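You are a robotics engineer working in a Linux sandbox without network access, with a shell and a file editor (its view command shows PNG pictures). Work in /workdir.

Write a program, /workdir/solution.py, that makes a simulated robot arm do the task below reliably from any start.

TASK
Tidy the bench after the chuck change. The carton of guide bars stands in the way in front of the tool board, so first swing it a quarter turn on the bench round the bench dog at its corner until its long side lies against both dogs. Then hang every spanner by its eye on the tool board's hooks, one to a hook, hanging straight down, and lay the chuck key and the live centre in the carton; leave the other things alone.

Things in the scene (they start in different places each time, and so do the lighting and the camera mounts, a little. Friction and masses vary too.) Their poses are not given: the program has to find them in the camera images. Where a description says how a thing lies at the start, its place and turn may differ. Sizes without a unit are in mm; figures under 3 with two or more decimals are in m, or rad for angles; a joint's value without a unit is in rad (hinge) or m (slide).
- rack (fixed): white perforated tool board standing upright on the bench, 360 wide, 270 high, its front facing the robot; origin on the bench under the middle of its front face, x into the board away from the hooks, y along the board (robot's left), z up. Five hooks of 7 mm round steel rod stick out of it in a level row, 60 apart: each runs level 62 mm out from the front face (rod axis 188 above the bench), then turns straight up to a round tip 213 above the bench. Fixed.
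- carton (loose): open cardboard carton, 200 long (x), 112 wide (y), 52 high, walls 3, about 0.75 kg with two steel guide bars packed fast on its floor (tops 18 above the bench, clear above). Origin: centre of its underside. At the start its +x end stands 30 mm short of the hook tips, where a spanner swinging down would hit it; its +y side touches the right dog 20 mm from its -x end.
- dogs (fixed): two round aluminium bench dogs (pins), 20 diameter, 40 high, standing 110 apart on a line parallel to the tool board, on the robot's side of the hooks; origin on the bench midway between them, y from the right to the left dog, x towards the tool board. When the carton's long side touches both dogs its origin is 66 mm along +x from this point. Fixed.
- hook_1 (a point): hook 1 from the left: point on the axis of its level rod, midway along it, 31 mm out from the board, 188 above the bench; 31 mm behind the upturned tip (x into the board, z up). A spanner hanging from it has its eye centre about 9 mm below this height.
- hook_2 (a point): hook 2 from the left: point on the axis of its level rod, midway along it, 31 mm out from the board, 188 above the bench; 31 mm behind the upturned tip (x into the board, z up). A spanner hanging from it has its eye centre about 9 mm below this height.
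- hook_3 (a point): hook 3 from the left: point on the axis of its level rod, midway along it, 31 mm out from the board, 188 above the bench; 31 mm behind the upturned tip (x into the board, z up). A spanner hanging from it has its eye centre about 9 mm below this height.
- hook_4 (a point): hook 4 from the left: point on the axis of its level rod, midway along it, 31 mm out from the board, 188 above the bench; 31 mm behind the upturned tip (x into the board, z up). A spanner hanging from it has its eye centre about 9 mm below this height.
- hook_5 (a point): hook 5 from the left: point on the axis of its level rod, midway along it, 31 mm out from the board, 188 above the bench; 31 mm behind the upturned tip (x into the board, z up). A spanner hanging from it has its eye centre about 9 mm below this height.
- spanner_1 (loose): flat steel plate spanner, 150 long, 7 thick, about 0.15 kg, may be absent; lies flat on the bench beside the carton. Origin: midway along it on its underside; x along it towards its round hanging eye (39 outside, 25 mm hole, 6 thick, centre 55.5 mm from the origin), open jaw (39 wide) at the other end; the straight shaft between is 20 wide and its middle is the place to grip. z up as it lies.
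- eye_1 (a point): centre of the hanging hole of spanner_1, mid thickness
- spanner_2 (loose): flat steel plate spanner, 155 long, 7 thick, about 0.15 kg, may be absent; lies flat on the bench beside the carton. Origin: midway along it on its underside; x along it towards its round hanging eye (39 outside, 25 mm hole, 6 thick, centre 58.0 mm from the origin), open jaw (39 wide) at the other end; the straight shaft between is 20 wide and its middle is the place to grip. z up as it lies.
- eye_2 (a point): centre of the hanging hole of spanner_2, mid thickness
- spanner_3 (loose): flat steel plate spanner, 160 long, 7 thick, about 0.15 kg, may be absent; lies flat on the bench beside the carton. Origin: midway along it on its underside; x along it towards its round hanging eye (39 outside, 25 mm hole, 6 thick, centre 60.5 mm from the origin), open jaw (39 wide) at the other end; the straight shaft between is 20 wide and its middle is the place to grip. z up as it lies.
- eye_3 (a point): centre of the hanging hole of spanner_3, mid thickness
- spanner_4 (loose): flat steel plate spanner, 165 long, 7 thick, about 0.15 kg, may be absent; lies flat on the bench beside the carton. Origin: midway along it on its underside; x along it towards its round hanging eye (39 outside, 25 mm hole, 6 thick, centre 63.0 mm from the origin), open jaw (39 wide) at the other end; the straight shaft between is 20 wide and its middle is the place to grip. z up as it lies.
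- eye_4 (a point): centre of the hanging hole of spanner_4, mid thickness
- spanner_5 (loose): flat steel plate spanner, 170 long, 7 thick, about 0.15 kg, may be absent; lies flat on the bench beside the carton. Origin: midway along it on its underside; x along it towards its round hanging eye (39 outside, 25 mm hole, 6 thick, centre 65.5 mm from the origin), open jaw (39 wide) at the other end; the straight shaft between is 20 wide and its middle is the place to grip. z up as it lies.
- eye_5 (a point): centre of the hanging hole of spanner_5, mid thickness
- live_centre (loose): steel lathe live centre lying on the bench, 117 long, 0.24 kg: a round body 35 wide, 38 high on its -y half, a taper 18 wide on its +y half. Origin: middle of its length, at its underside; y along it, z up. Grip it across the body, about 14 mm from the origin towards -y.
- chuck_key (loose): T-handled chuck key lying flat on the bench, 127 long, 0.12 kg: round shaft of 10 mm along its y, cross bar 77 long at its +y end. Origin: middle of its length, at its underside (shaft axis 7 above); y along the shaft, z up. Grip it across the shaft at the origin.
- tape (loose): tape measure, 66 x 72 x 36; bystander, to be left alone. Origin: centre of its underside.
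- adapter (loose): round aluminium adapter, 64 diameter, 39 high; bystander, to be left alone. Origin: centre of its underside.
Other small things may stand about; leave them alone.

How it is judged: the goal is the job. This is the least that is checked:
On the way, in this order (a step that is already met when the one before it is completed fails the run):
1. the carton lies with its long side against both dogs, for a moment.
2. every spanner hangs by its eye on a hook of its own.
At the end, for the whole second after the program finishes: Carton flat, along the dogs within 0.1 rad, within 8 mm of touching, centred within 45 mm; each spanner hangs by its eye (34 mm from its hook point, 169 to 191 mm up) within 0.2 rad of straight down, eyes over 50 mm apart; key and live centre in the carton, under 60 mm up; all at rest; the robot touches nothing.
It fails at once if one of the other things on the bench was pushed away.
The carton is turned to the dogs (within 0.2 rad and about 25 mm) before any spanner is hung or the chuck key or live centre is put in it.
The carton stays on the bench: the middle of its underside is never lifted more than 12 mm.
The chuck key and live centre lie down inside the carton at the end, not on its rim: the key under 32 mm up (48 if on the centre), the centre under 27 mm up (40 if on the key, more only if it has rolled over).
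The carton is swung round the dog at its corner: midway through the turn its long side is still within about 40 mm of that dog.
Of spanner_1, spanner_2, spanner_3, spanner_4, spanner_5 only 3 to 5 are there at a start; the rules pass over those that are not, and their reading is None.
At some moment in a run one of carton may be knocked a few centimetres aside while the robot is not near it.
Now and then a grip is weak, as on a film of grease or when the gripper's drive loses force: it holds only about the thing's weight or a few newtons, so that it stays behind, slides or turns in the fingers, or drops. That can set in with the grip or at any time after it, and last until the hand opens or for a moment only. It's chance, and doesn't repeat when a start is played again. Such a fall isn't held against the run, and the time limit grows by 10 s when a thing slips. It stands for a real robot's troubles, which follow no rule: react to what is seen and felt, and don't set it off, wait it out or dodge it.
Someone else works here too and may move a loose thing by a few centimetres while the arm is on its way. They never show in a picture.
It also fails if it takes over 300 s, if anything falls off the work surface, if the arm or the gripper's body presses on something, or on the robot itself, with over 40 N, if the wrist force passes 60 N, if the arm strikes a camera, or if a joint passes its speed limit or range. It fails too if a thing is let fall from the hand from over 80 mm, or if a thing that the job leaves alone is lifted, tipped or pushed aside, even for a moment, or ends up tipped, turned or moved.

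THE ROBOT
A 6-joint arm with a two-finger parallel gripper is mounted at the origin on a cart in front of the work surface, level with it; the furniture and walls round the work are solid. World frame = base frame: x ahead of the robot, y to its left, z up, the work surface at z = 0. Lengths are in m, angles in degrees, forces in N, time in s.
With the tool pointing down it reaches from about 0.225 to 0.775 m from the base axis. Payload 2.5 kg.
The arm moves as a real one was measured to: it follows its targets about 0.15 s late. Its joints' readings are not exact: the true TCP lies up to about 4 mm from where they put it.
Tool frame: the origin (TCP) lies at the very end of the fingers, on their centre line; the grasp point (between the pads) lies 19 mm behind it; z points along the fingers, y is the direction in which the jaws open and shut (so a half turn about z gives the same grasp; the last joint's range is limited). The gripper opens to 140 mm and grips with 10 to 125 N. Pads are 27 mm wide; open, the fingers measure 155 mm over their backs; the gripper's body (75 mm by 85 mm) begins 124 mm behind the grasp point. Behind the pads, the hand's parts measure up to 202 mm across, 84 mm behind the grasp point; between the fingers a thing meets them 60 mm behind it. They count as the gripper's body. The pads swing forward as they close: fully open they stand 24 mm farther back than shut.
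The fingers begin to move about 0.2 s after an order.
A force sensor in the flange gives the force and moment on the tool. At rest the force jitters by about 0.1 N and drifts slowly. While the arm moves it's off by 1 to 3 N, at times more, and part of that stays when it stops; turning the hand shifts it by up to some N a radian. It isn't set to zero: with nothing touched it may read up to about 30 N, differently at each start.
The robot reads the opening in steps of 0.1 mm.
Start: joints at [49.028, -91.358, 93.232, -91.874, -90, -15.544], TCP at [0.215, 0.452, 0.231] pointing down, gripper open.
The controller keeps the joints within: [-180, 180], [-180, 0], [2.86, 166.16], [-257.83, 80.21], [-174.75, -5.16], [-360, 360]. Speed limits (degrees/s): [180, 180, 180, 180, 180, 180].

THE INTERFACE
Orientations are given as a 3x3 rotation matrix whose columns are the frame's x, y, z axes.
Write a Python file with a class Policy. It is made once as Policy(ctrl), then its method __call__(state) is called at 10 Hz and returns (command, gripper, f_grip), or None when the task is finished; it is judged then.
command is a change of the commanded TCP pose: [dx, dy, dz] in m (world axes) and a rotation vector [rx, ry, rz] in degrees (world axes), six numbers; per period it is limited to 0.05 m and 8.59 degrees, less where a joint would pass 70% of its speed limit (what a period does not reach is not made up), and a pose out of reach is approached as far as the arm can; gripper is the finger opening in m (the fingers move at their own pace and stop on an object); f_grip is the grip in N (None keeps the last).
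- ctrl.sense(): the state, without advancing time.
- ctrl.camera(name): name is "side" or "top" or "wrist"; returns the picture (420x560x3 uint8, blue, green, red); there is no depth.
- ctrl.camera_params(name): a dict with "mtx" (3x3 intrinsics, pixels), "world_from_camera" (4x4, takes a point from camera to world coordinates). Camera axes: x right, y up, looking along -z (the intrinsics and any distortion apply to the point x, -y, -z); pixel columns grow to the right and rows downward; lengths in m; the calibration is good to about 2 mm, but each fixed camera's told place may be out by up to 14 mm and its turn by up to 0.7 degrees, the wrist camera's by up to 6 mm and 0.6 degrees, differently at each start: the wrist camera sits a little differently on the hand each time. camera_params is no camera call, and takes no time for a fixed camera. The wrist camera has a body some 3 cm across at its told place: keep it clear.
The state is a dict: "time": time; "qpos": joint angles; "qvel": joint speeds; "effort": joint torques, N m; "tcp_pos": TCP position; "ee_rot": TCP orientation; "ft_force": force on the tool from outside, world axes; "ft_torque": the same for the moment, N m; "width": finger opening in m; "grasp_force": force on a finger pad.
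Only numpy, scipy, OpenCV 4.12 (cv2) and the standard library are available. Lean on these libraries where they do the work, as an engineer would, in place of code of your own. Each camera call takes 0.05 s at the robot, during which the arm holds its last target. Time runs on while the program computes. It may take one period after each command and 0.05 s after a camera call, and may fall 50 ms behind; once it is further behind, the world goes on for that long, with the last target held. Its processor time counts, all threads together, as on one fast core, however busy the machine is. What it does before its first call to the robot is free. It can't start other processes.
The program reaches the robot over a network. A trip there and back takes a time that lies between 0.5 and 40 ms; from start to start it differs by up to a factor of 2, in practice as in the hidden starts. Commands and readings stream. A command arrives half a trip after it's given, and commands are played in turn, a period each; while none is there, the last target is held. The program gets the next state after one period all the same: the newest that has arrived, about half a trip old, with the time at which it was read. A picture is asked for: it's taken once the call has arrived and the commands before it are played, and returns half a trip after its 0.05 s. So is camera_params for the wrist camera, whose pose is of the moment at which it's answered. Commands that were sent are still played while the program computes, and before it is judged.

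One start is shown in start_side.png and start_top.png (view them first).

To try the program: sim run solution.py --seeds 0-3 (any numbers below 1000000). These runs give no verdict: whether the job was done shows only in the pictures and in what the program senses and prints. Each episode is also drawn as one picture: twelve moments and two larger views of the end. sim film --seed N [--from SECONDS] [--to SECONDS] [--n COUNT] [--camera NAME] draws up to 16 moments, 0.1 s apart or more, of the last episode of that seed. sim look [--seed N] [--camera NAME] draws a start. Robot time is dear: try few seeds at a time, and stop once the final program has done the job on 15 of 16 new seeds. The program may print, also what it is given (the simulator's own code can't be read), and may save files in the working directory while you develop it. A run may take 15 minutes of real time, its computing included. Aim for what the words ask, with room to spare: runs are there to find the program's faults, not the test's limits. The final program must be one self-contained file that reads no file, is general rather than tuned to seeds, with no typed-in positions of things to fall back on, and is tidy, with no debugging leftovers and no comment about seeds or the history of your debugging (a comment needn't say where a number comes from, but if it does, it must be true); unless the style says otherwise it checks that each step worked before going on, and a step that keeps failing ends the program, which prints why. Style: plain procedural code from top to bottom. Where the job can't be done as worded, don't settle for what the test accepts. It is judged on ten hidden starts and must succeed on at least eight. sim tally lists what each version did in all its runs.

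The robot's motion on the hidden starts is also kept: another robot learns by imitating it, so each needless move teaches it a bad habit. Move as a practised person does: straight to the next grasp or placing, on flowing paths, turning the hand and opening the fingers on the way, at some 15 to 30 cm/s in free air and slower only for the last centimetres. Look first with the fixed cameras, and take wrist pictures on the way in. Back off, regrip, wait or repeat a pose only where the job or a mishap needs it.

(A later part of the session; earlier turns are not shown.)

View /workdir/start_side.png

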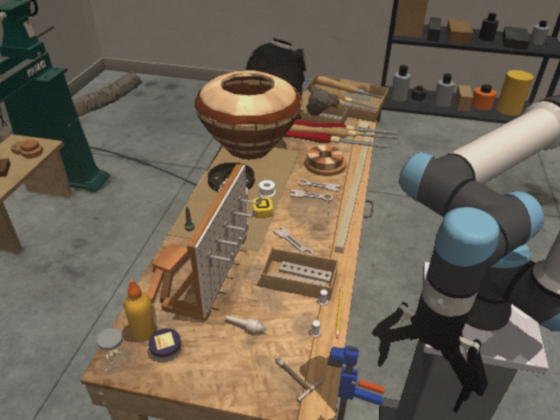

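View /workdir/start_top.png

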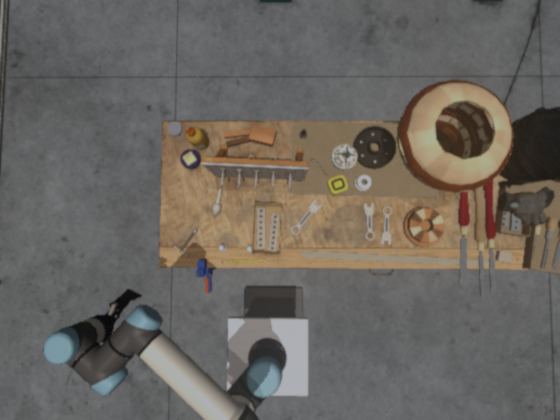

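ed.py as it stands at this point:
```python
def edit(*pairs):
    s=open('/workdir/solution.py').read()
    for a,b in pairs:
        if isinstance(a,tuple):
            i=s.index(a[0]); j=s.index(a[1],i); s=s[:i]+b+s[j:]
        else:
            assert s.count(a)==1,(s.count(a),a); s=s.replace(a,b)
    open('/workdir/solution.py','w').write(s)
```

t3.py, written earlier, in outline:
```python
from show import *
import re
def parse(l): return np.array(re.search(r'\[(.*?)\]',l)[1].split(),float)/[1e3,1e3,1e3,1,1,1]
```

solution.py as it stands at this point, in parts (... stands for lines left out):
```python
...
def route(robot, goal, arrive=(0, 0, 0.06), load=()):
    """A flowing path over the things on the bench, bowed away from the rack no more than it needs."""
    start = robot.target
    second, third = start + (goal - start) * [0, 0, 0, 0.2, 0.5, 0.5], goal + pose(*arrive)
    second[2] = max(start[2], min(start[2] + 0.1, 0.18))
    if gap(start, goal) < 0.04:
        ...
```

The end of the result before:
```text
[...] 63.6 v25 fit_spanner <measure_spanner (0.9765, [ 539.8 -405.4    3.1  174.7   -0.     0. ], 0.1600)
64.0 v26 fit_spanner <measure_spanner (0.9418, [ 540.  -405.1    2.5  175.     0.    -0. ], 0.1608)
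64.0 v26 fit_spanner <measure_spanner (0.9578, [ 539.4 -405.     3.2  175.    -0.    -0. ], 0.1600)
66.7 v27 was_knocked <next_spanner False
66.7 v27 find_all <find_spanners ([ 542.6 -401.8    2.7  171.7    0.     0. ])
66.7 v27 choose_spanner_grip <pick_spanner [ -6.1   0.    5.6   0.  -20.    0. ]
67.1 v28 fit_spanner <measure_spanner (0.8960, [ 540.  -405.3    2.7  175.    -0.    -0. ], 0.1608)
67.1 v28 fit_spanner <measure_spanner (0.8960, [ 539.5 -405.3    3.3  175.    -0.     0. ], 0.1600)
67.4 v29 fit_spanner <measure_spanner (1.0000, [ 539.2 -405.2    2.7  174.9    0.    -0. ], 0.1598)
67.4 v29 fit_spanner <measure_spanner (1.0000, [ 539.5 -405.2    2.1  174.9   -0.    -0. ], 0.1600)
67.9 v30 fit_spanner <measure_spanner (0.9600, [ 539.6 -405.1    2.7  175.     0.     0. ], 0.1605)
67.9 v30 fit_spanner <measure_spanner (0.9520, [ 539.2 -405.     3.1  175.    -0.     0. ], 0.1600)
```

```bash
cd /workdir; python3 - <<'E'
from ed import edit
edit(("    second, third = start + (goal - start) * [0, 0, 0, 0.2, 0.5, 0.5], goal","    ahead = 0.25 if start[2] > 0.12 else 0.0\n    second, third = start + (goal - start) * [ahead, ahead, 0, 0.2, 0.5, 0.5], goal"))
E
sed -n '1,50p' solution.py; sed -n '/- the cameras/,/- picking up a spanner/p' solution.py; awk 'length>120{print FILENAME":"NR": "length}' solution.py; wc -l solution.py
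```

```bash
cd /workdir; sed -n '/- picking up a spanner/,$p' solution.py; python3 - <<'E'
from t3 import *
for s in (1,4,5,6,7,8,9,10,11,13,20,22):
    R=run(s);T=R['txt']
    print(s,[ (relative(R['views'][int(a.split()[1][1:])]['dogs'],parse(a))[[0,1,3]]*[1e3,1e3,1]).round(1) for a,b in zip(T,T[1:]) if 'is_seated' in b and '<look_at' in a and 'None' not in a])
E
```

```text
"""Tidy the bench: swing the carton to the dogs, hang the spanners, pack the key and the centre.

A pose is [x, y, z, yaw, pitch, roll] in m and degrees; positive pitch raises the x axis. The hand's
frame lies at the TCP, x towards the wrist camera and z back along the fingers, so the tool points
down at zero pitch and roll. Whatever moves the arm is a generator that yields a command a period.
"""
from contextlib import suppress
from itertools import product
from types import SimpleNamespace

import cv2
import numpy as np
from scipy.interpolate import BPoly, interp1d
from scipy.optimize import least_squares
from scipy.spatial.distance import cdist
from scipy.spatial.transform import Rotation

cv2.setNumThreads(1)

MM = 0.001
PERIOD = 0.1
FLIP = np.diag([1.0, -1.0, -1.0, 1.0])
PAD_HALF = 13.5 * MM
REACH = (0.225, 0.775)
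FREE_SPEED, TURN_RATE, JOINT_RATE = 0.28, 80, 110
BUMP_FORCE = 25
TRIES = 5
MOST_TIP = 68                   # the hand's pitch at a hook is limited by the range of the fourth joint
MARGIN = 15 * MM                # room kept between the hand and the rack
WALL_OPENING, SPANNER_OPENING = 28 * MM, 38 * MM

HOOK_YS = np.array([120, 60, 0, -60, -120]) * MM
HOOK_OUT, ROD_Z, TIP_Z, ROD_RADIUS = 62 * MM, 188 * MM, 213 * MM, 3.5 * MM
SPANNER_LENGTHS = np.array([150, 155, 160, 165, 170]) * MM
EYE_RADIUS, HOLE_RADIUS = 19.5 * MM, 12.5 * MM
BAR_TOP = 18 * MM
HIDDEN = (-1e5,) * 3            # colour of the parts of a picture that are not to be used
GRAIN = 0.04                    # contrast below this is wood grain or noise


class Mishap(Exception):
    """Something went wrong that another try may put right."""


class StepFailed(Exception):
    """A step could not be done; the message says why."""


# ---------------------------------------------------------------- geometry

# ---------------------------------------------------------------- the cameras

def hand_matrix(state):
    m = np.eye(4)
    m[:3, :3], m[:3, 3] = state["ee_rot"], state["tcp_pos"]
    return m @ FLIP


def hand_spheres(opening):
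    """Spheres (x, y, z, radius) round the fingers, the camera, the gripper's body and the wrist."""
    half = opening / 2 / MM
    finger = [(0, half + 2, 12, 15), (0, half + 8, 40, 18), (0, half + 12, 70, 22),
              (0, 42 + half / 2, 105, 24), (0, 42 + half / 4, 140, 26)]
    return np.vstack([finger, np.multiply(finger, (1, -1, 1, 1)), (67, 0, 223, 22), (0, 0, 165, 46),
                      (0, 0, 200, 46), (0, 0, 235, 46), (0, 0, 280, 50), (0, 0, 340, 65)]) * MM


def hide(view, frame, spheres):
    """Blank out what spheres, given in a frame, cover in a picture."""
    centres = place(frame, spheres[:, :3])
    radii = spheres[:, 3] * view.intrinsics[0, 0] / np.linalg.norm(centres - view.camera[:3, 3], axis=1)
    for pixel, radius in zip(project(view, centres).round().astype(int), radii):
        cv2.circle(view.image, pixel.tolist(), int(radius) + 1, HIDDEN, cv2.FILLED)


def top_view(robot):
    image, params = robot.ctrl.camera("top"), robot.ctrl.camera_params("top")
    view = make_view(image, params["mtx"], matrix(robot.top_shift) @ params["world_from_camera"] @ FLIP)
    hide(view, pose_of(hand_matrix(robot.state)), hand_spheres(robot.state["width"]))
    return view


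def wrist_view(robot, hide_hand=True):
    """A wrist picture with the hand's pose at the moment it was taken, 0.05 s before the call returns."""
    before = robot.ctrl.sense()
    image = robot.ctrl.camera("wrist")
    after = robot.ctrl.sense()
    start, end = pose_of(hand_matrix(before)), pose_of(hand_matrix(after))
    hand = compose(start, relative(start, end) * (1 - 0.05 / max(after["time"] - before["time"], 0.05)))
    view = make_view(image, robot.intrinsics, matrix(hand) @ robot.mount)
    view.hand, view.opening = hand, before["width"]
    if hide_hand:
        y, z = view.opening / 2 / MM, pad_setback(view.opening) / MM
        pad = [(14, y, z), (14, y + 9, z), (14, y + 21, z + 46), (14, y + 21, z + 68), (14, y, z + 68)]
        link = [(14, y + 1, z + 68), (14, y + 33, z + 72), (14, 62 + y / 6, 160), (19, 8, 150), (19, y + 4, z + 80)]
        body = [(14, 0, 146), (14, 45, 146), (39, 0, 200), (39, 45, 200)]
        for part in (pad, link, body):
            for side in (-1, 1):
                corners = np.r_[np.multiply(part, (1, side, 1)), np.multiply(part, (-1, side, 1))] * MM
                outline = cv2.convexHull(project(view, place(hand, corners)).round().astype(np.int32))
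                cv2.fillConvexPoly(view.image, outline, HIDDEN)
    return view


def calibrate_wrist(robot):
    """Find how the wrist camera sits on the hand from where it sees the open fingertips."""
    view = wrist_view(robot, hide_hand=False)
    hits, hand, _ = fit_outline(view, fingertip_edges(view.opening), view.hand,
                                pose(5 * MM, 5 * MM, 5 * MM, 0.4, 0.1, 0.1), black_slope, (14, 14, 6, 2))
    if hits.mean() > 0.8:
        robot.mount = np.linalg.inv(matrix(hand)) @ view.camera
    return hits.mean() > 0.8


def track(view, model, guess, reach=0.06, turn=40):
    """Find a thing at or near where it was; None if it is not seen."""
    matches = [refine_match(view, model, guess)]
    if matches[0][0] < 0.85:
        matches += search(view, model, guess, reach, turn, 3)
    matches = [(score - 3 * gap(found, guess), found) for score, found in matches if score > model.least]
    return max(matches, key=lambda match: match[0])[1] if matches else None


def find_all(robot, view, model, count):
    """Every thing of a kind that lies on the bench between the dogs and the rack, best match first."""
    middle = pose((robot.dogs[0] + robot.rack[0]) / 2, 0, robot.bench)
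    things = []
    for score, found in search(view, model, middle, (0.17, 0.56), 180, count):
        if score > model.least and all(gap(found, other) > 0.03 for other in things):
            things.append(found)
    return things


def find_spanners(robot, view):
    return [spanner for spanner in find_all(robot, view, SPANNER, 18)
            if all(gap(spanner, tool) > 0.05 for tool in robot.tools.values())][:len(HOOK_YS)]


def outline_of(model, lying):
    return place(lying, model.points[abs(model.distance) < MM])


def shift_top_camera(robot, shift):
    """Move the top camera, and all that was found with it, to agree with the wrist camera."""
    shift = pose(*shift[:2])
    robot.top_shift = robot.top_shift + shift
    robot.dogs, robot.carton, robot.rack = robot.dogs + shift, robot.carton + shift, robot.rack + shift
    robot.spanners = [spanner + shift for spanner in robot.spanners]
    robot.tools = {name: lying + shift for name, lying in robot.tools.items()}


# ---------------------------------------------------------------- moving the arm

def joint_angles(hand):
    """Elbow-up joint angles of the UR5e arm for a hand pose, in degrees."""
    m = matrix(hand)
    back = m[:3, 2]
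    wrist = m[:3, 3] + 0.3434 * back
    base = np.arctan2(wrist[1], wrist[0]) - np.arcsin(min(1, 0.1333 / np.hypot(*wrist[:2])))
    out, side = np.array([np.cos(base), np.sin(base), 0]), np.array([-np.sin(base), np.cos(base), 0])
    lean = np.arctan2(-back @ out, back[2])
    x, z = wrist @ out - 0.0997 * np.cos(lean), wrist[2] - 0.0997 * np.sin(lean) - 0.1625
    elbow = np.arccos(np.clip((x * x + z * z - 0.425 ** 2 - 0.3922 ** 2) / (2 * 0.425 * 0.3922), -1, 1))
    shoulder = -np.arctan2(z, x) - np.arctan2(0.3922 * np.sin(elbow), 0.425 + 0.3922 * np.cos(elbow))
    return np.degrees([base, shoulder, elbow, -np.pi / 2 - lean - shoulder - elbow,
                       -np.arccos(-back @ side), -np.arctan2(m[:3, 0] @ side, m[:3, 1] @ side)])


def step(robot, target):
    """One period towards a target. Averaging the last targets rounds corners and ramps the speed."""
    robot.target = target
    robot.recent = robot.recent[1:] + [target]
    smooth = np.mean(robot.recent, axis=0)
    turn = Rotation.from_matrix(matrix(smooth)[:3, :3] @ matrix(robot.sent)[:3, :3].T).as_rotvec(degrees=True)
    command, robot.sent = np.r_[smooth[:3] - robot.sent[:3], turn], smooth
    yield command, robot.opening, robot.grip
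    robot.state = robot.ctrl.sense()
    robot.force = robot.state["ft_force"] - robot.free_force
    if np.linalg.norm(robot.force) < 5:
        robot.free_force = robot.free_force + 0.25 * robot.force
    else:
        robot.free_force = robot.free_force + 0.02 * robot.force
    if robot.held_width and robot.state["width"] < robot.held_width:
        robot.held_width, robot.lost_at = 0, pose(*robot.state["tcp_pos"][:2], robot.bench)
        raise Mishap("it slipped out of the fingers")
    if robot.guarded and np.linalg.norm(robot.force) > BUMP_FORCE:
        raise Mishap("the hand met something")


def halt(robot, shift=(0, 0, 0)):
    """Drop the rest of the motion and stay where the arm is now, plus a shift."""
    here = pose_of(hand_matrix(robot.state)) + pose(*shift)
    here[3] = robot.sent[3] + wrap(here[3] - robot.sent[3])
    way_back = here - robot.sent
    share = min(1, 6 / (np.linalg.norm(way_back[3:]) + 1e-9), 0.02 / (np.linalg.norm(way_back[:3]) + 1e-9))
    robot.target = robot.sent + share * way_back
    robot.recent = [robot.target] * len(robot.recent)


def hold(robot, periods):
    for _ in range(periods):
        yield from step(robot, robot.target)


def curve(*controls):
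    """Poses along the Bezier curve with these control poses."""
    return BPoly(np.array(controls)[:, None], [0, 1])(np.linspace(0, 1, 25))


def follow(robot, path, speed=FREE_SPEED, turn_rate=TURN_RATE):
    """Move through a list of poses within the speed, the turn rate and the joints' speed."""
    path = np.vstack([robot.target, path])
    moves, joints = np.diff(path, axis=0), wrap(np.diff([joint_angles(p) for p in path], axis=0))
    times = np.r_[0, np.cumsum(np.maximum.reduce([np.linalg.norm(moves[:, :3], axis=1) / speed,
                                                  np.linalg.norm(moves[:, 3:], axis=1) / turn_rate,
                                                  abs(joints).max(1) / JOINT_RATE]) + 1e-9)]
    for target in interp1d(times, path, axis=0)(np.linspace(0, times[-1], int(np.ceil(times[-1] / PERIOD)) + 1)[1:]):
        yield from step(robot, target)


def move(robot, goal, speed=FREE_SPEED):
    yield from follow(robot, np.linspace(robot.target, goal, 5), speed)


def turned_near(p, yaw):
    """The same pose with its yaw written within half a turn of another."""
    return p + pose(yaw=yaw + wrap(p[3] - yaw) - p[3])


def clearance(robot, hands, load=()):
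    """Least distance of the hand, its camera and a load's spheres from the rack and what hangs on it."""
    spheres = np.vstack([hand_spheres(robot.opening), *load])
    x, y, z = local(robot.rack, np.array([place(hand, spheres[:, :3]) for hand in hands])).T
    blocks = [(0, 0.03, -0.18, 0.18, 0, 0.27)]
    for hook, at in enumerate(HOOK_YS):
        blocks.append((-HOOK_OUT - ROD_RADIUS, 0, at - ROD_RADIUS, at + ROD_RADIUS, ROD_Z - ROD_RADIUS, TIP_Z))
        if hook in robot.hung:
            blocks.append((-0.055, -0.02, at - EYE_RADIUS, at + EYE_RADIUS, 0.025, 0.2))
    return min((np.sqrt((x - x.clip(x0, x1)) ** 2 + (y - y.clip(y0, y1)) ** 2 + (z - z.clip(z0, z1)) ** 2)
                - spheres[:, 3:]).min() for x0, x1, y0, y1, z0, z1 in blocks)


def route(robot, goal, arrive=(0, 0, 0.06), load=()):
    """A flowing path over the things on the bench, bowed away from the rack no more than it needs."""
    start = robot.target
    ahead = 0.25 if start[2] > 0.12 else 0.0
    second, third = start + (goal - start) * [ahead, ahead, 0, 0.2, 0.5, 0.5], goal + pose(*arrive)
    second[2] = max(start[2], min(start[2] + 0.1, 0.18))
    if gap(start, goal) < 0.04:
        second, third = start, goal
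    wanted = min(MARGIN, clearance(robot, [start, goal], load) - 2 * MM)
    for bow in np.arange(0, 0.2, 0.03):
        path = curve(start, second - pose(bow), third - pose(bow), goal)
        if clearance(robot, path, load) > wanted:
            return path
    raise StepFailed("there is no clear way past the rack")


def within_reach(hand):
    """Whether the arm gets there with its elbow bent, and the wrist and its camera stay inside the reach."""
    extent = np.linalg.norm(place(hand, [(0.067, 0, 0.223), (0, 0, 0.34)])[:, :2], axis=1).max()
    _, _, elbow, wrist, _, _ = joint_angles(hand + pose(z=0.06))
    return extent < REACH[1] and 30 < elbow < 155 and wrist > -245


def set_down(robot, goal, speed=0.025, touch=6):
    """Cover the last millimetres slowly, and ease off if the hand or its load lands early."""
    count = int(np.linalg.norm((goal - robot.target)[:3]) / speed / PERIOD) + 1
    for target in [*np.linspace(robot.target, goal, count + 1)[1:], *[goal] * 4]:
        yield from step(robot, target)
        if robot.force[2] > touch:
            halt(robot, (0, 0, 1.2 * MM))
            robot.guarded = False
            yield from hold(robot, 3)
            robot.guarded = True
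            return


def close_on(robot, width, grip):
    """Close the fingers and check that they hold something of about this width."""
    robot.opening, robot.grip, robot.guarded = 0.0, grip, False
    yield from hold(robot, 3)
    for _ in range(12):
        before = robot.state["width"]
        yield from hold(robot, 1)
        if before - robot.state["width"] < 0.3 * MM or robot.state["grasp_force"] > 0.7 * grip:
            break
    if not 0.5 * width - MM < robot.state["width"] < 1.2 * width + 4 * MM:
        raise Mishap(f"the fingers closed to {robot.state['width'] / MM:.0f} mm, not {width / MM:.0f}")
    robot.held_width, robot.taken_from = 0.5 * width - MM, robot.target


def lift(robot, height):
    """Raise a load straight up; the closing fingertips may have pressed on the bench until now."""
    yield from move(robot, robot.target + pose(z=height), 0.15)
    robot.guarded = True


def carry(robot, path, speed=FREE_SPEED, turn_rate=TURN_RATE):
    """Follow a path with a load, and break off if the grip goes weak and stays so."""
    forces = [robot.grip] * 3
    for command in follow(robot, path, speed, turn_rate):
        yield command
        forces = forces[1:] + [robot.ctrl.sense()["grasp_force"]]
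        if max(forces) < 0.35 * robot.grip and gap(robot.target, path[-1]) > 0.04:
            raise Mishap("the grip has gone weak")


def let_go(robot, opening):
    robot.opening, robot.held_width = opening, 0
    for _ in range(10):
        yield from hold(robot, 1)
        if robot.state["width"] > opening - 4 * MM:
            break


def get_clear(robot):
    """After a mishap: give way to any push, lay a load back where it came from, open and lift the hand."""
    robot.guarded = False
    push = np.linalg.norm(robot.force)
    with suppress(Mishap):
        if push > 10:
            halt(robot, robot.force / push * 3 * MM)
        yield from hold(robot, 3)
        height = robot.target[2] - robot.taken_from[2] if robot.held_width else 0
        if height > 0.01:
            robot.guarded = True
            yield from follow(robot, route(robot, robot.taken_from + pose(z=min(0.09, 0.6 * height))))
            robot.may_hang = False
            robot.grip = 10                               # a load that hangs askew can turn flat as it lands
            yield from set_down(robot, robot.taken_from + pose(z=2 * MM), 0.05, 15)
    robot.guarded = False
    yield from let_go(robot, robot.opening or robot.state["width"] + 0.015)
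    if robot.target[2] < 0.08:
        yield from move(robot, robot.target + pose(z=0.08 - robot.target[2]), 0.2)
        yield from hold(robot, 3)
    robot.guarded = True


def attempt(robot, name, action, *arguments):
    """Run a step, and after a mishap get the hand clear and run it again."""
    for _ in range(TRIES):
        try:
            return (yield from action(robot, *arguments))
        except Mishap as mishap:
            reason = mishap
        print(f"{robot.state['time']:.1f} s, {name}: {reason}")
        yield from get_clear(robot)
    raise StepFailed(f"{name} failed {TRIES} times, last because {reason}")


def look_from(robot, hand):
    robot.opening = 0.08
    yield from follow(robot, route(robot, hand, (0, 0, 0.01)))
    yield from hold(robot, 4)
    return wrist_view(robot)


def look_down_at(robot, spot):
    """A wrist picture that overlooks a place on the bench."""
    view = yield from look_from(robot, pose(np.clip(spot[0] - 0.07, 0.35, robot.rack[0] - 0.18), spot[1], 0.14, pitch=8))
    was_knocked(robot, view)
    return view


# ---------------------------------------------------------------- the first look

def survey(robot):
    """Find everything in the top picture."""
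    top = top_view(robot)
    score, carton = search(top, CARTON, pose(np.mean(REACH)), (np.ptp(REACH) / 2, REACH[1] / 2), 30, 3)[0]
    if score < CARTON.least:
        raise StepFailed("the carton is not seen")
    score, dogs = search(top, DOGS, compose(carton, pose(-0.08, 0.121)), 0.07, 25, 3)[0]
    if score < DOGS.least:
        raise StepFailed("the dogs are not seen")
    racks = search(top, RACK, compose(dogs, pose(0.272, -0.121)), (0.02, 0.12), 3, 5, lightness)
    robot.carton, robot.dogs = carton, dogs
    robot.rack = max((rack for _, rack in racks), key=lambda rack: rod_contrast(top, rack))
    robot.rack[3] = robot.dogs[3] = np.median([robot.rack[3], dogs[3], carton[3]])
    for tool in TOOLS:
        found = find_all(robot, top, tool.model, 8)
        if not found:
            raise StepFailed(f"the {tool.name} is not seen")
        robot.tools[tool.name] = found[0]
    robot.spanners = find_spanners(robot, top)
    robot.spanner_count = len(robot.spanners)
    return top


def first_approach(robot):
    """Set off for the carton, and on the way tie the wrist camera to the hand and the top camera to the arm."""
    calibrated = calibrate_wrist(robot)
    path = curve(robot.target, wall_grip(robot, robot.carton) + pose(z=0.13))
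    yield from follow(robot, path[:15])
    if not (calibrate_wrist(robot) or calibrated):
        raise StepFailed("the wrist camera does not see the fingertips")
    for leg in (path[15:18], path[18:21], path[21:]):
        yield from follow(robot, leg)
        dogs = track(wrist_view(robot), DOGS, robot.dogs, 0.04, 2)
        if dogs is not None:
            shift_top_camera(robot, dogs - robot.dogs)
            return
    raise StepFailed("the wrist camera does not see the dogs")


# ---------------------------------------------------------------- the carton

def right_dog(robot):
    return place(robot.dogs, (0, -0.055, 0))


def outside_carton(carton, points):
    """How far points lie outside the carton's outline; negative inside."""
    x, y, _ = np.moveaxis(local(carton, points), -1, 0)
    return box(x, y, 0, 0, 0.2, 0.112)


def finger_room(robot, carton, hand, opening):
    """Least distance of the open fingers from the carton's walls and from the dogs."""
    corners = [(x, side * (opening / 2 + y), z) for x in (-PAD_HALF, 0, PAD_HALF) for side in (-1, 1)
               for z, thickness in ((0, 0.008), (0.025, 0.011), (0.048, 0.02)) for y in np.linspace(0, thickness, 4)]
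    points = place(hand, corners)
    points = points[points[:, 2] < robot.bench + 0.055]
    x, y, _ = local(robot.dogs, points).T / MM
    walls = abs(outside_carton(carton, points) + 1.5 * MM) - 1.5 * MM
    return np.min(np.r_[walls, dogs_shape(x, y) * MM], initial=1)


def swing_path(robot, seat):
    """Carton poses round the right dog, ending 3 mm off the dogs and `seat` to the left of their middle."""
    dog = right_dog(robot)
    start, end = local(robot.carton, dog), np.array([-0.055 - seat, 0.069, 0])
    turn = wrap(robot.dogs[3] + 90 - robot.carton[3])
    return [compose(pose(*dog, robot.carton[3] + share * turn),
                    pose(*-(start + (end - start) * np.clip([2.2 * share - 0.4, 4 * share, 0], 0, 1))))
            for share in np.linspace(0, 1, 25)]


def wall_grip(robot, carton):
    """Hand pose on the carton's long wall, at a place that stays clear of both dogs."""
    along = np.clip((local(carton, right_dog(robot))[0] + 0.055 + robot.seat) / 2, -0.02, 0.02) - robot.seat
    return turned_near(compose(carton, pose(along, 54.5 * MM, 33 * MM)), 45)


def is_seated(robot):
    x, y, _, yaw, _, _ = relative(robot.dogs, robot.carton)
    return abs(x - 0.066) < 5 * MM and abs(y) < 0.036 and abs(yaw - 90) < 3.5


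def look_at_carton(robot):
    view = wrist_view(robot)
    carton = track(view, CARTON, robot.carton, 0.08)
    if carton is None:
        carton = track(view, CARTON, compose(robot.dogs, pose(0.08, -0.06, yaw=50)), 0.12, 80)
    if carton is None:
        carton = track(top_view(robot), CARTON, compose(robot.dogs, pose(0.08, -0.06, yaw=50)), 0.12, 80)
    if carton is None:
        robot.lost_at = robot.carton
        raise Mishap("the carton is not seen")
    return carton


def was_knocked(robot, view):
    """Whether a picture shows the carton well away from its place; if so, note where it is."""
    carton = track(view, CARTON, robot.carton, 0.08)
    knocked = (carton is not None and refine_match(view, CARTON, carton)[0] > 0.78
               and (gap(carton, robot.carton) > 0.01 or abs(carton[3] - robot.carton[3]) > 4.5))
    if knocked:
        robot.carton = carton
    return knocked


def swing_carton(robot):
    """Take the carton by its wall, lead it round the right dog and press it against both dogs."""
    if robot.lost_at is not None:
        yield from look_down_at(robot, robot.carton)
        robot.carton, robot.lost_at = look_at_carton(robot), None
    robot.opening = WALL_OPENING
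    yield from follow(robot, route(robot, wall_grip(robot, robot.carton) + pose(z=0.07), (0, 0, 0.04)))
    for height in (0.04, 0.0):
        carton = look_at_carton(robot)
        moved = gap(carton, robot.carton) > (0.012 if height else 0.006)
        if not (moved or robot.top_is_tied):
            shift_top_camera(robot, carton - robot.carton)
        robot.carton, robot.top_is_tied = carton, True
        grip = wall_grip(robot, carton)
        if moved:
            yield from move(robot, grip + pose(z=0.045), 0.15)
        yield from move(robot, grip + pose(z=height), 0.1)
    yield from hold(robot, 2)
    yield from close_on(robot, 3 * MM, 60)
    robot.guarded = True

    path, on_carton = swing_path(robot, robot.seat), relative(robot.carton, grip)
    try:
        yield from carry(robot, [compose(carton, on_carton) for carton in path], 0.1, 45)
        yield from hold(robot, 2)
    finally:
        robot.carton = compose(robot.target, relative(on_carton, pose())) * [1, 1, 0, 1, 0, 0]

    yield from let_go(robot, 8 * MM)                      # a loose wall can settle against both dogs
    away = matrix(robot.dogs)[:3, 0]
    for _ in range(11):
        yield from step(robot, robot.target - pose(*away * 1.2 * MM))
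        if robot.force @ away > 8:
            break
    halt(robot, away * MM)
    robot.opening = WALL_OPENING
    yield from hold(robot, 2)
    yield from move(robot, robot.target + pose(z=0.07), 0.18)
    robot.carton = look_at_carton(robot)
    if not is_seated(robot):
        raise Mishap("the carton does not lie against the dogs")


def keep_carton_seated(robot):
    if not is_seated(robot):
        print(f"{robot.state['time']:.1f} s: the carton has been knocked aside")
        lost_at, robot.lost_at = robot.lost_at, None
        yield from attempt(robot, "putting the carton back", swing_carton)
        robot.lost_at = lost_at


# ---------------------------------------------------------------- picking up a spanner
solution.py:724: 121
solution.py:1055: 123
solution.py:1190: 122
solution.py:1243: 126
1407 solution.py
```

```text
# ---------------------------------------------------------------- picking up a spanner

def lies_flat(robot, spanner):
    return abs(spanner[2] - robot.bench) < 4.5 * MM and abs(spanner[4]) < 2.5 and abs(spanner[5]) < 8


def room_from_spanners(spanners, points):
    """Least distance of some points from the spanners, seen from above."""
    return min((spanner_shape(*local(spanner, points).T[:2] / MM).min() * MM for spanner in spanners), default=1)


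def fingertips(hand, opening):
    return place(hand, list(product((-PAD_HALF, 0, PAD_HALF), (-opening / 2 - 8 * MM, opening / 2 + 8 * MM), [0])))


def find_fallen_spanner(robot, view):
    """The spanner that was lost, which may lie on the carton or on another; None if it is not seen."""
    def best_fit(places, pitches):
        fits = [fit_spanner(view, guess + pose(pitch=pitch), pose(5 * MM, 5 * MM, 15 * MM, 3, 10, 3), robot.length,
                            reaches=(8, 8, 4, 2)) for _, guess in places for pitch in pitches]
        fits = [(quality, spanner) for quality, spanner, _ in fits if quality > 0.6 and is_new(robot, spanner)]
        return max(fits, key=lambda fit: fit[0])[1] if fits else None

    spanner = best_fit(search(view, SPANNER, robot.lost_at, 0.13, count=5), [0])
    if spanner is None:
        places = [found for z in (0, 0.022, 0.048)
                  for found in search_by_edges(view, SPANNER, robot.lost_at + pose(z=z), 0.13, count=4)]
        spanner = best_fit(places, (0, -22, 22))
    return spanner


def is_new(robot, spanner):
    return all(gap(spanner, other) > 0.02 or abs(wrap(spanner[3] - other[3])) > 15 for other in robot.spanners)


def next_spanner(robot):
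    """The spanner to take next: one that was lost, else the nearest to the rack."""
    top = top_view(robot)
    was_knocked(robot, top)
    if robot.lost_at is not None:
        for spanner in find_spanners(robot, top):
            outline = outline_of(SPANNER, spanner)
            if room_from_spanners(robot.spanners, outline) > 0 and outside_carton(robot.carton, outline).min() > 0:
                return spanner
        spanner = find_fallen_spanner(robot, wrist_view(robot)) if robot.target[2] < 0.13 else None
        if spanner is None:
            spanner = find_fallen_spanner(robot, (yield from look_down_at(robot, robot.lost_at)))
        if spanner is not None:
            return spanner
        top = top_view(robot)
    scores = [refine_match(top, SPANNER, spanner)[0] for spanner in robot.spanners]
    if robot.lost_at is not None or min(scores, default=0) < SPANNER.least:
        robot.spanners = find_spanners(robot, top) or robot.spanners
    if not robot.spanners:
        raise Mishap("a spanner is missing")
    yield from keep_carton_seated(robot)
    return min(robot.spanners, key=lambda spanner: gap(spanner, robot.rack))


def choose_spanner_grip(robot, spanner):
    """The hand's pose on the shaft, camera over the eye and pads just off the bench.

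    The hand leans towards the eye as far as there is room: it then has to tip less at the hook.
    None if there is no room for any grip.
    """
    for margin, opening in ((MARGIN, SPANNER_OPENING), (MARGIN / 3, 27 * MM)):
        for along, lean in product(np.array([0, -12, 12, -22, 22]) * MM, range(20, -46, -5)):
            height = 1.0 * MM + PAD_HALF * abs(np.sin(np.radians(lean)))
            on_spanner = pose(along - 7 * MM * np.tanh(lean / 15), 0, height, pitch=-lean)
            grip = compose(spanner, on_spanner)
            if (on_spanner[0] > 0.062 - robot.length / 2 - 0.3 * MM * max(lean, 0) and within_reach(grip)
                    and finger_room(robot, robot.carton, grip, opening) > margin / 3
                    and (margin < MARGIN or room_from_spanners(robot.spanners, fingertips(grip, opening)) > 4 * MM)
                    and clearance(robot, [grip + pose(z=z) for z in (0, 0.03, 0.06)]) > margin):
                robot.opening = opening
                return on_spanner
    return None


def drag_clear(robot, spanner):
    """Put a corner of the shut fingers in a spanner's eye and pull it to the free bench beside the carton."""
    robot.opening = 0.0
    eye, free = eye_of(robot, spanner), place(robot.dogs, (0.06, -0.21, 0))
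    eye[2] = max(eye[2] - MM, robot.bench + 2 * MM)
    for yaw, pitch in product((0, -25, 25, -50, 50, -90, 90), (35, 50)):
        hand = compose(pose(*eye, yaw, pitch), pose(PAD_HALF))
        path = curve(hand, hand + pose(y=free[1] - eye[1]), hand + pose(*(free - eye)[:2]))
        way_in = compose(hand, pose(z=0.07)) + pose(z=0.015)
        if (within_reach(hand) and clearance(robot, [way_in, *path]) > 3 * MM
                and min(finger_room(robot, robot.carton, p, 0) for p in [way_in, *path]) > 0):
            break
    else:
        raise StepFailed("a spanner lies where the hand cannot get at it")
    yield from follow(robot, route(robot, way_in, (-0.02, 0, 0.03)))
    yield from move(robot, hand + pose(z=0.012), 0.1)
    yield from hold(robot, 3)
    yield from set_down(robot, hand, 0.007, 4)
    yield from follow(robot, path + robot.target - hand, 0.1)
    robot.lost_at = pose(*free[:2], robot.bench)
    raise Mishap("the spanner had to be pulled clear first")


def measure_spanner(robot, view, guess, length_known):
    """Pose of a lying spanner, or None; its apparent size gives its height as the arm reads it."""
    if not lies_flat(robot, guess):
        quality, spanner, _ = fit_spanner(view, guess, pose(4 * MM, 4 * MM, 5 * MM, 2, 4, 2), robot.length,
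                                          reaches=(8, 4, 2))
        return spanner if quality > 0.6 else None
    level = pose(*guess[:2], robot.bench, guess[3])
    rough = track(view, SPANNER, level)
    if rough is None:
        rough = level
    quality, rough, length = fit_spanner(view, rough, pose(4 * MM, 3 * MM, 0.1 * MM, 2, 0.05, 0.05),
                                         SPANNER_LENGTHS.mean(), 8 * MM, (7, 4, 2))
    if quality > 0.6 and not length_known:
        robot.length = SPANNER_LENGTHS[abs(SPANNER_LENGTHS - length).argmin()]
    quality, spanner, _ = fit_spanner(view, rough, pose(3 * MM, 3 * MM, 3 * MM, 2, 0.05, 0.05), robot.length)
    return spanner if quality > 0.6 and lies_flat(robot, spanner) else None


def pick_spanner(robot, spanner):
    """Grip and lift a spanner, correcting the way in from three wrist pictures; gives its pose in the hand."""
    robot.opening, robot.lost_at = SPANNER_OPENING, pose(*spanner[:2], robot.bench)
    robot.spanners = [other for other in robot.spanners if other is not spanner]
    on_spanner = choose_spanner_grip(robot, spanner)
    if on_spanner is None:
        yield from drag_clear(robot, spanner)
    grip = turned_near(compose(spanner, on_spanner), robot.target[3] / 2)
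    yield from follow(robot, route(robot, grip + pose(z=0.06)))
    sightings = 0
    for height, speed, leeway in ((0.03, 0.1, 0.012), (0.009, 0.06, 0.008), (0.009, 0.06, 0.004)):
        seen = measure_spanner(robot, wrist_view(robot), spanner, sightings == 2)
        if seen is not None:
            moved, spanner, sightings = gap(seen, spanner) > leeway, seen, sightings + 1
            if moved:
                on_spanner = choose_spanner_grip(robot, spanner)
            if on_spanner is None:
                raise Mishap("there is no room to grip the spanner")
            grip = turned_near(compose(spanner, on_spanner), grip[3])
            if moved:
                yield from move(robot, grip + pose(z=height + 0.015), 0.15)
        if robot.target[2] > grip[2] + height + 4 * MM:
            yield from move(robot, grip + pose(z=height), speed)
    if seen is None:
        raise Mishap("the wrist camera does not see the spanner")
    if lies_flat(robot, spanner) and room_from_spanners(robot.spanners, fingertips(grip, robot.opening)) > 3 * MM:
        robot.heights.append(spanner[2])
        robot.bench = np.median(robot.heights)
        yield from set_down(robot, grip + pose(z=0.6 * (robot.bench - spanner[2])))
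    else:
        yield from set_down(robot, grip - pose(z=3 * MM), 0.007, 4)
    yield from close_on(robot, 20 * MM, 50)
    in_hand = relative(robot.target, spanner) * [1, 0, 1, 0, 1, 0]
    yield from lift(robot, 0.04)
    return in_hand


# ---------------------------------------------------------------- hanging a spanner

def spanner_in_hand(robot, view, in_hand):
    """Measure how the spanner sits in the fingers, where it can only slide and pitch; None if not seen."""
    def fit(change):
        return fit_spanner(view, compose(compose(view.hand, in_hand), change), pose(4 * MM, MM, 1.5 * MM, 1, 4, 0.5),
                           robot.length, reaches=(8, 4, 2))

    best = fit(pose())
    if best[0] < 0.6:
        changes = [compose(pose(pitch=pitch), pose(slide)) for pitch in range(-60, 61, 15) for slide in (-0.014, 0, 0.014)]
        best = max(map(fit, changes), key=lambda found: found[0])
    return relative(view.hand, best[1]) if best[0] > 0.5 else None


def measure_rack(robot, view):
    """Fit the bare hooks, which shine as light lines, in a wrist picture."""
    shine = -400 * cv2.Laplacian(cv2.GaussianBlur(lightness(np.maximum(view.image, 0)), None, 2.2), -1)
    view = make_view(shine, view.intrinsics, view.camera)
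    turns = (-2, -1, 0, 1, 2)
    shifts = np.mgrid[-18:19:2, -18:19:2, 0:1].reshape(3, -1).T * MM
    level = pose(*robot.rack[:2], robot.bench, robot.rack[3])
    points = np.array([place(level + pose(yaw=turn), HOOK_LINES[:, 0]) for turn in turns])[:, None] + shifts[:, None]
    score = colours_at(view, project(view, points.reshape(-1, len(HOOK_LINES), 3))).clip(0, 12).sum(1)
    turn, shift = divmod(score.argmax(), len(shifts))
    hits, rack, _ = fit_outline(view, HOOK_LINES, level + pose(*shifts[shift], turns[turn]),
                                pose(4 * MM, 3 * MM, 3 * MM, 1, 0.1, 0.2), lambda light: light, (4, 3, 2))
    if hits.mean() > 0.65:
        robot.rack, robot.dogs[3], robot.rack_is_measured = rack, rack[3], True


def upturn(robot, hook):
    """The frame at the bend of a hook."""
    return compose(robot.rack, pose(-HOOK_OUT, HOOK_YS[hook], ROD_Z))


def eye_of(robot, spanner):
    return place(spanner, (robot.length / 2 - EYE_RADIUS, 0, 3 * MM))


def hand_for_eye(robot, hook, in_hand, beyond, height, slant):
    """Hand pose that puts the eye so many mm beyond and above the hook's bend, with the spanner at a slant."""
    slant = np.clip(slant, in_hand[4] - 12, in_hand[4] + MOST_TIP)
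    eye = matrix(upturn(robot, hook)) @ matrix(pose(beyond * MM, 0, height * MM, pitch=slant))
    return pose_of(eye @ np.linalg.inv(matrix(pose(*eye_of(robot, in_hand), pitch=in_hand[4]))))


def is_hanging(robot, view, hook):
    """Whether a spanner's dark stripe, with light shaft beside and above it, shows under a hook."""
    stripe = np.array([[(x, y, 3.5) for y in (0, -7.2, 7.2)] + [(-23, 0, 3.5)] for x in range(-35, -76, -5)]) * MM
    swings = np.mgrid[-45:21:5, -14:15:2].reshape(2, -1).T
    turns = Rotation.from_euler("YZ", swings * [-1, 1] - [90, 0], degrees=True).as_matrix()
    eyes = np.mgrid[5:58:4, -4:5:2, -9:-8].reshape(3, -1).T * MM
    points = (stripe.reshape(-1, 3) @ turns.transpose(0, 2, 1))[:, None] + eyes[:, None]
    colours = colours_at(view, project(view, place(upturn(robot, hook), points.reshape(-1, stripe.size // 3, 3))))
    light = lightness(colours).reshape(-1, len(stripe), 4)
    contrast = (light[..., 1:].min(2) - light[..., 0]) * is_visible(colours).reshape(light.shape).all(2)
    return np.median(contrast, axis=1).max() > 0.25


def put_eye_over_tip(robot, hook, in_hand):
    """Line the eye up above the hook's tip and lower it until the tip is seen to stand through it."""
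    for _ in range(2):
        for eye in ((-15, 50, 20), (0, 42, 20)):
            yield from move(robot, hand_for_eye(robot, hook, in_hand, *eye), 0.07)
            view = wrist_view(robot)
            in_hand = spanner_in_hand(robot, view, in_hand)
            if in_hand is None or not -55 < in_hand[4] < 45:
                raise Mishap("the spanner has turned in the fingers")
            if not (robot.hung and robot.rack_is_measured):
                measure_rack(robot, view)
        if not robot.rack_is_measured:
            raise Mishap("the wrist camera does not see the hooks")
        way_down = [(0, 37, 20), (0, 14, 23), (0.5, 7, 33)]
        yield from follow(robot, [hand_for_eye(robot, hook, in_hand, *eye) for eye in way_down], 0.065, 45)
        view = wrist_view(robot)
        now = spanner_in_hand(robot, view, in_hand)
        if now is not None:
            x, y, z = local(upturn(robot, hook), place(view.hand, eye_of(robot, now)))
            if np.linalg.norm(eye_of(robot, now) - eye_of(robot, in_hand)) < 5 * MM:
                return in_hand
            in_hand = now
            if np.hypot(x, y) < HOLE_RADIUS and z < TIP_Z - ROD_Z:
                return in_hand
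        yield from move(robot, robot.target + pose(z=0.05), 0.08)
    raise Mishap("the eye does not go over the hook")


def hang_spanner(robot):
    """Take the next spanner to the leftmost hook that is needed, so that later ones do not pass it: gives the hook."""
    free = [hook for hook in range(len(HOOK_YS)) if hook not in robot.hung]
    hook = free[len(robot.hung) - robot.spanner_count]
    if robot.may_hang:
        robot.may_hang = False
        view = yield from look_from(robot, compose(upturn(robot, hook), pose(-0.08, 0, -0.03, pitch=58)))
        if is_hanging(robot, view, hook):
            return hook
    spanner = yield from next_spanner(robot)
    in_hand = yield from pick_spanner(robot, spanner)
    load = [(*place(in_hand, (x, 0, 0)), EYE_RADIUS) for x in (-0.065, 0.065)]
    yield from carry(robot, route(robot, hand_for_eye(robot, hook, in_hand, -35, 52, 20), (-0.03, 0, 0), load))
    robot.may_hang = True
    in_hand = yield from put_eye_over_tip(robot, hook, in_hand)

    upright = min(88, MOST_TIP + in_hand[4])
    round_bend = curve((0.5, 7, 33), (2, 0, 47), (10, 0, min(60, upright)), (20, -2, upright))
    with suppress(Mishap):                                # from here on the hook catches a spanner that slips
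        yield from follow(robot, [hand_for_eye(robot, hook, in_hand, *eye) for eye in round_bend], 0.12, 50)
        yield from move(robot, hand_for_eye(robot, hook, in_hand, 24, -7.5, upright), 0.04)
        yield from hold(robot, 3)
    robot.lost_at = pose(*robot.target[:2], robot.bench)
    yield from let_go(robot, SPANNER_OPENING)
    yield from move(robot, compose(robot.target, pose(z=0.05)), 0.13)
    if not is_hanging(robot, wrist_view(robot), hook):
        raise Mishap("the spanner does not hang on its hook")
    return hook


# ---------------------------------------------------------------- the chuck key and the live centre

def tool_grip(tool, along, yaw=90, lean=0):
    return pose(0, along, tool.grip_height + PAD_HALF * abs(np.sin(np.radians(lean))), yaw, lean)


def is_in_the_way(robot, tool, path):
    """Whether the carton would sweep a tool along, or end too near for the fingers to take it."""
    lying = robot.tools[tool.name]
    return (min(outside_carton(carton, outline_of(tool.model, lying)).min() for carton in path) < 3 * MM
            or all(finger_room(robot, path[-1], compose(lying, tool_grip(tool, along)), width + 0.014) < 6 * MM
                   for along, width in tool.grips))


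def shift_aside(robot, top, tool, path):
    """The shortest shift that takes a tool to bare bench well clear of the carton's sweep."""
    lying = robot.tools[tool.name]
    shifts = np.mgrid[-0.2:0.2:0.01, -0.05:0.2:0.01, 0:1].reshape(3, -1).T
    shifts = shifts[np.linalg.norm(shifts, axis=1).argsort()]
    points = place(lying, np.r_[tool.model.points[::3], [(x, 0, 0) for x in (-0.04, 0.04)]]) + shifts[:, None]
    grey = greyness(colours_at(top, project(top, points)))
    x, y, _ = np.moveaxis(local(lying, points), -1, 0) / MM
    bare = (abs(grey - np.median(grey)) < 0.25) | (tool.model.shape(x, y) < 10)
    clear = np.min([outside_carton(carton, points).min(1) for carton in path], axis=0) > 0.015
    others = np.vstack([outline_of(other.model, robot.tools[other.name]) for other in TOOLS if other is not tool])
    for i in np.flatnonzero(clear & (bare.mean(1) > 0.985)):
        grip = compose(lying + pose(*shifts[i]), tool_grip(tool, 0))
        if cdist(points[i, :, :2], others[:, :2]).min() > 0.02 and within_reach(grip) and clearance(robot, [grip]) > 0.03:
            return pose(*shifts[i])
    raise StepFailed(f"the {tool.name} is in the carton's way and there is no room for it")


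def plan_swing(robot, top):
    """Choose where along the dogs the carton ends; gives the tools that have to make way, with their shifts."""
    def in_the_way(seat):
        return [tool for tool in TOOLS if is_in_the_way(robot, tool, swing_path(robot, seat))]

    robot.seat = min((-0.01, -0.018, -0.026), key=lambda seat: len(in_the_way(seat)))
    return [(tool, shift_aside(robot, top, tool, swing_path(robot, robot.seat))) for tool in in_the_way(robot.seat)]


def packed_pose(robot, tool, end):
    """A tool's place in the carton; end is 1 or -1 for the two mirrored layouts."""
    return compose(robot.carton, tool.in_carton * [end, 1, 1, end, 1, 1]) + pose(z=robot.bench + robot.pile)


def metal_on_rim(robot, view):
    """The points of the carton's rim across which something of steel lies."""
    x, y = np.mgrid[-0.0985:0.099:0.001, -0.0545:0.055:0.001].reshape(2, -1)
    rim = place(robot.carton, np.c_[x, y, 0 * x + 0.052 + robot.bench][(abs(x) > 0.098) | (abs(y) > 0.054)])
    rim = rim[dogs_shape(*local(robot.dogs, rim).T[:2] / MM) > 14]
    bars = place(robot.carton, CARTON.points[CARTON.distance < -3 * MM])
    on_rim, on_bars = (colours_at(view, project(view, points[None]))[0] for points in (rim, bars))
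    if not is_visible(on_rim).any() or not is_visible(on_bars).any():
        return rim[:0]
    card, steel = (np.median(greyness(colours[is_visible(colours)])) for colours in (on_rim, on_bars))
    covered = is_visible(on_rim) & (greyness(on_rim) > 0.25 * card + 0.75 * steel)
    return rim[covered & (covered.sum() > 4)]


def see_tool(robot, view, tool, guess, reach=0.06, turn=40):
    """A tool that lies on the bench near a guess; None if it is not seen."""
    lying = track(view, tool.model, pose(*guess[:2], robot.bench, guess[3]), reach, turn)
    if lying is None or outside_carton(robot.carton, outline_of(tool.model, lying)).min() < -5 * MM:
        return None
    return lying


def find_lost_tool(robot, tool):
    """Look for a tool after a mishap and note where it lies; False if it has come to lie inside the carton."""
    lying = see_tool(robot, wrist_view(robot), tool, robot.lost_at, 0.12, 180)
    if lying is None:
        lying = see_tool(robot, top_view(robot), tool, robot.lost_at, 0.2, 180)
    if lying is None:
        view = yield from look_down_at(robot, robot.lost_at)
        lying = see_tool(robot, view, tool, robot.lost_at, 0.16, 180)
    if lying is None:
        rim = metal_on_rim(robot, view)
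        around = robot.carton + pose(z=0.035 if len(rim) else BAR_TOP)
        places = [found for score, found in search_by_edges(view, tool.model, around, (0.09, 0.13), count=8)
                  if score > 0.2 and (not len(rim) or cdist(outline_of(tool.model, found)[:, :2], rim[:, :2]).min() < 4 * MM)]
        if not places or outside_carton(robot.carton, robot.lost_at[:3]) > 0.1:
            raise Mishap(f"the {tool.name} is not seen")
        if not len(rim):
            return False
        lying = places[0]
        lying[2] = robot.bench + (0.024 if outside_carton(robot.carton, lying[:3]) < 0 else 0.01)
    robot.tools[tool.name] = lying
    return True


def choose_tool_grip(robot, tool, yaws):
    """(hand's pose on the tool, the tool's width there): upright and at the best place if there is room."""
    lying = robot.tools[tool.name]
    for margin, play in ((MARGIN, 0.026), (MARGIN, 0.014), (MARGIN / 3, 0.008)):
        for lean, (along, width), yaw in product((0, 10, -10, 20, -20, 30, -30), tool.grips, yaws):
            robot.opening, on_tool = width + play, tool_grip(tool, along, yaw, lean)
            grip = compose(lying, on_tool)
            if (within_reach(grip) and finger_room(robot, robot.carton, grip, robot.opening) > margin / 4
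                    and clearance(robot, [grip + pose(z=z) for z in (0, 0.04, 0.08)]) > margin):
                return on_tool, width
    raise StepFailed(f"the {tool.name} lies where the hand cannot get at it")


def pick_tool(robot, tool, goal):
    """Grip and lift a tool, the way round that turns the wrist least; gives the hand's pose on the tool."""
    lying = robot.lost_at = robot.tools[tool.name]

    def turning(yaw):
        turn = wrap(lying[3] + yaw - robot.target[3])
        return abs(turn) + 360 * (abs(robot.target[3] + turn + wrap(goal[3] - lying[3])) > 290)

    yaws = sorted((90, -90), key=turning)
    on_tool, width = choose_tool_grip(robot, tool, yaws)
    grip = turned_near(compose(lying, on_tool), np.clip(robot.target[3], -135, 135))
    yield from follow(robot, route(robot, grip + pose(z=0.08)))
    sightings = 0
    for height, speed in ((0.05, 0.1), (0.028, 0.08), (0.006, 0.08)):
        seen = see_tool(robot, wrist_view(robot), tool, lying)
        if seen is not None:
            moved, lying, sightings = gap(seen, lying) > 0.01, seen, sightings + 1
            robot.tools[tool.name] = lying
            if moved:
                on_tool, width = choose_tool_grip(robot, tool, (on_tool[3], -on_tool[3]))
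            grip = turned_near(compose(lying, on_tool), np.clip(grip[3], -150, 150))
            if moved:
                yield from move(robot, grip + pose(z=0.06), 0.15)
        elif not sightings and height < 0.05 and lying[2] < robot.bench + 5 * MM:
            raise Mishap(f"the wrist camera does not see the {tool.name}")
        yield from move(robot, grip + pose(z=height), speed)
    yield from set_down(robot, grip)
    if robot.hung and was_knocked(robot, top_view(robot)) and not is_seated(robot):
        raise Mishap("the carton has left its place")
    yield from close_on(robot, width, 25)
    yield from lift(robot, 0.045)
    return on_tool


def lay_down(robot, hand):
    yield from move(robot, hand + pose(z=0.006), 0.09)
    yield from set_down(robot, hand)
    robot.lost_at = pose(*hand[:2], robot.bench)
    yield from let_go(robot, robot.state["width"] + 0.015)
    yield from move(robot, robot.target + pose(z=0.08), 0.2)


def move_tool_aside(robot, tool, goal):
    if robot.lost_at is not None:
        yield from find_tool(robot, tool)
    on_tool = yield from pick_tool(robot, tool, goal)
    hand = turned_near(compose(goal, on_tool), robot.target[3])
    hand[2] = robot.taken_from[2]
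    yield from follow(robot, curve(robot.target, hand + pose(z=0.08), hand + pose(z=0.03)), 0.2)
    yield from lay_down(robot, hand)
    lying = see_tool(robot, wrist_view(robot), tool, goal)
    if lying is None or gap(lying, goal) > 0.02:
        raise Mishap(f"the {tool.name} does not lie where it was put")
    robot.tools[tool.name], robot.lost_at = lying, None


def pack_tool(robot, tool, end):
    """Pick a tool up and lay it on the guide bars."""
    if robot.lost_at is None:
        top = top_view(robot)
        was_knocked(robot, top)
        known = robot.tools[tool.name]
        seen = see_tool(robot, top, tool, known)
        robot.tools[tool.name] = pose(*known[:2], robot.bench, known[3]) if seen is None else seen
    elif not (yield from find_lost_tool(robot, tool)):
        robot.lost_at, robot.pile = None, 0.014           # the next tool may have to lie on this one
        return
    yield from keep_carton_seated(robot)
    on_tool = yield from pick_tool(robot, tool, packed_pose(robot, tool, end))

    hand = turned_near(compose(packed_pose(robot, tool, end), on_tool), np.clip(robot.target[3], -135, 135))
    yield from carry(robot, route(robot, hand + pose(z=0.055), (0, 0, 0.04)))
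    view, metal = wrist_view(robot), tool.model.points[tool.model.distance < 0]
    hide(view, compose(view.hand, relative(on_tool, pose())), np.c_[metal, np.full(len(metal), 4 * MM)])
    if was_knocked(robot, view):
        if not is_seated(robot):
            raise Mishap("the carton has left its place")
        hand = turned_near(compose(packed_pose(robot, tool, end), on_tool), hand[3])
        yield from move(robot, hand + pose(z=0.05), 0.1)
    yield from lay_down(robot, hand)
    if len(metal_on_rim(robot, wrist_view(robot))):
        raise Mishap(f"the {tool.name} lies on the carton's rim")
    robot.lost_at = None


# ---------------------------------------------------------------- the job

def start_robot(ctrl):
    """Everything the program knows about the arm and the bench."""
    state, wrist = ctrl.sense(), ctrl.camera_params("wrist")
    hand = pose_of(hand_matrix(state))
    return SimpleNamespace(
        ctrl=ctrl, state=state, target=hand, sent=hand, recent=[hand] * 4, opening=state["width"], grip=60,
        held_width=0, taken_from=None, guarded=True, free_force=state["ft_force"], force=np.zeros(3),
        intrinsics=wrist["mtx"], mount=np.linalg.inv(matrix(hand)) @ wrist["world_from_camera"] @ FLIP,
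        top_shift=pose(), top_is_tied=False, bench=0.0, heights=[], rack=None, rack_is_measured=False, dogs=None,
        carton=None, seat=0.0, tools={}, spanners=[], spanner_count=0, length=SPANNER_LENGTHS.mean(), hung=[],
        lost_at=None, may_hang=False, pile=0.0)


def last_look(robot):
    """Come to rest upright over the carton and see that it still lies against the dogs."""
    if robot.lost_at is not None:
        yield from look_down_at(robot, robot.carton)
    yield from move(robot, robot.target * [1, 1, 1, 1, 0, 0])
    yield from hold(robot, 4)
    robot.carton, robot.lost_at = look_at_carton(robot), None
    yield from keep_carton_seated(robot)
    yield from hold(robot, 3)


def tidy_bench(ctrl):
    robot = start_robot(ctrl)
    try:
        in_the_way = plan_swing(robot, survey(robot))
        yield from first_approach(robot)
        for tool, shift in in_the_way:
            yield from attempt(robot, f"moving the {tool.name} aside", move_tool_aside, tool,
                               robot.tools[tool.name] + shift)
        yield from attempt(robot, "swinging the carton", swing_carton)

        while len(robot.hung) < robot.spanner_count:
            robot.hung.append((yield from attempt(robot, "hanging a spanner", hang_spanner)))
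            robot.lost_at, robot.may_hang = None, False

        end = min((1, -1), key=lambda end: sum(abs(wrap(packed_pose(robot, tool, end)[3] - robot.tools[tool.name][3]))
                                               for tool in TOOLS))
        for tool in TOOLS:
            yield from attempt(robot, f"packing the {tool.name}", pack_tool, tool, end)
        yield from attempt(robot, "the last look", last_look)
        print(f"Done: {len(robot.hung)} spanners hung, chuck key and live centre in the carton.")
    except (StepFailed, Mishap) as failure:
        print(f"Stopped at {robot.state['time']:.1f} s: {failure}")


class Policy:
    def __init__(self, ctrl):
        self.job = tidy_bench(ctrl)

    def __call__(self, state):
        return next(self.job, None)
1 [array([ 65.9, -10.9,  89.8]), array([ 65.5, -18.1,  90.3])]
4 [array([ 61.6, -28.1,  89.1])]
5 [array([ 62.7, -12.2,  88.8]), array([63. , -9.4, 88.3])]
6 [array([ 66. , -11. ,  89.2]), array([66.9, 30.2, 89.2])]
7 [array([ 65.4, -10. ,  90.8]), array([ 66.2, -10.7,  90.8])]
8 [array([ 65.1, -10.3,  89.6]), array([65.3, -8.3, 90. ]), array([65.3, -8.3, 89.5])]
9 [array([ 62.3, -10.2,  90.9]), array([ 63.7, -13.2,  91.4])]
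10 [array([ 63.8, -10.6,  90.9]), array([64.4, -7.2, 91.2]), array([ 65.2, -10.2,  91.2])]
11 [array([ 62.8, -11.5,  89. ]), array([64.3,  4.3, 89.6])]
13 [array([ 63.5, -12.3,  88.7]), array([ 63.1, -12.4,  88.8])]
20 [array([65.4, -8.6, 91.1]), array([ 66.9, -10.1,  91.1])]
22 [array([ 63.1, -10. ,  90.6]), array([ 63.8, -10. ,  90.6])]
```

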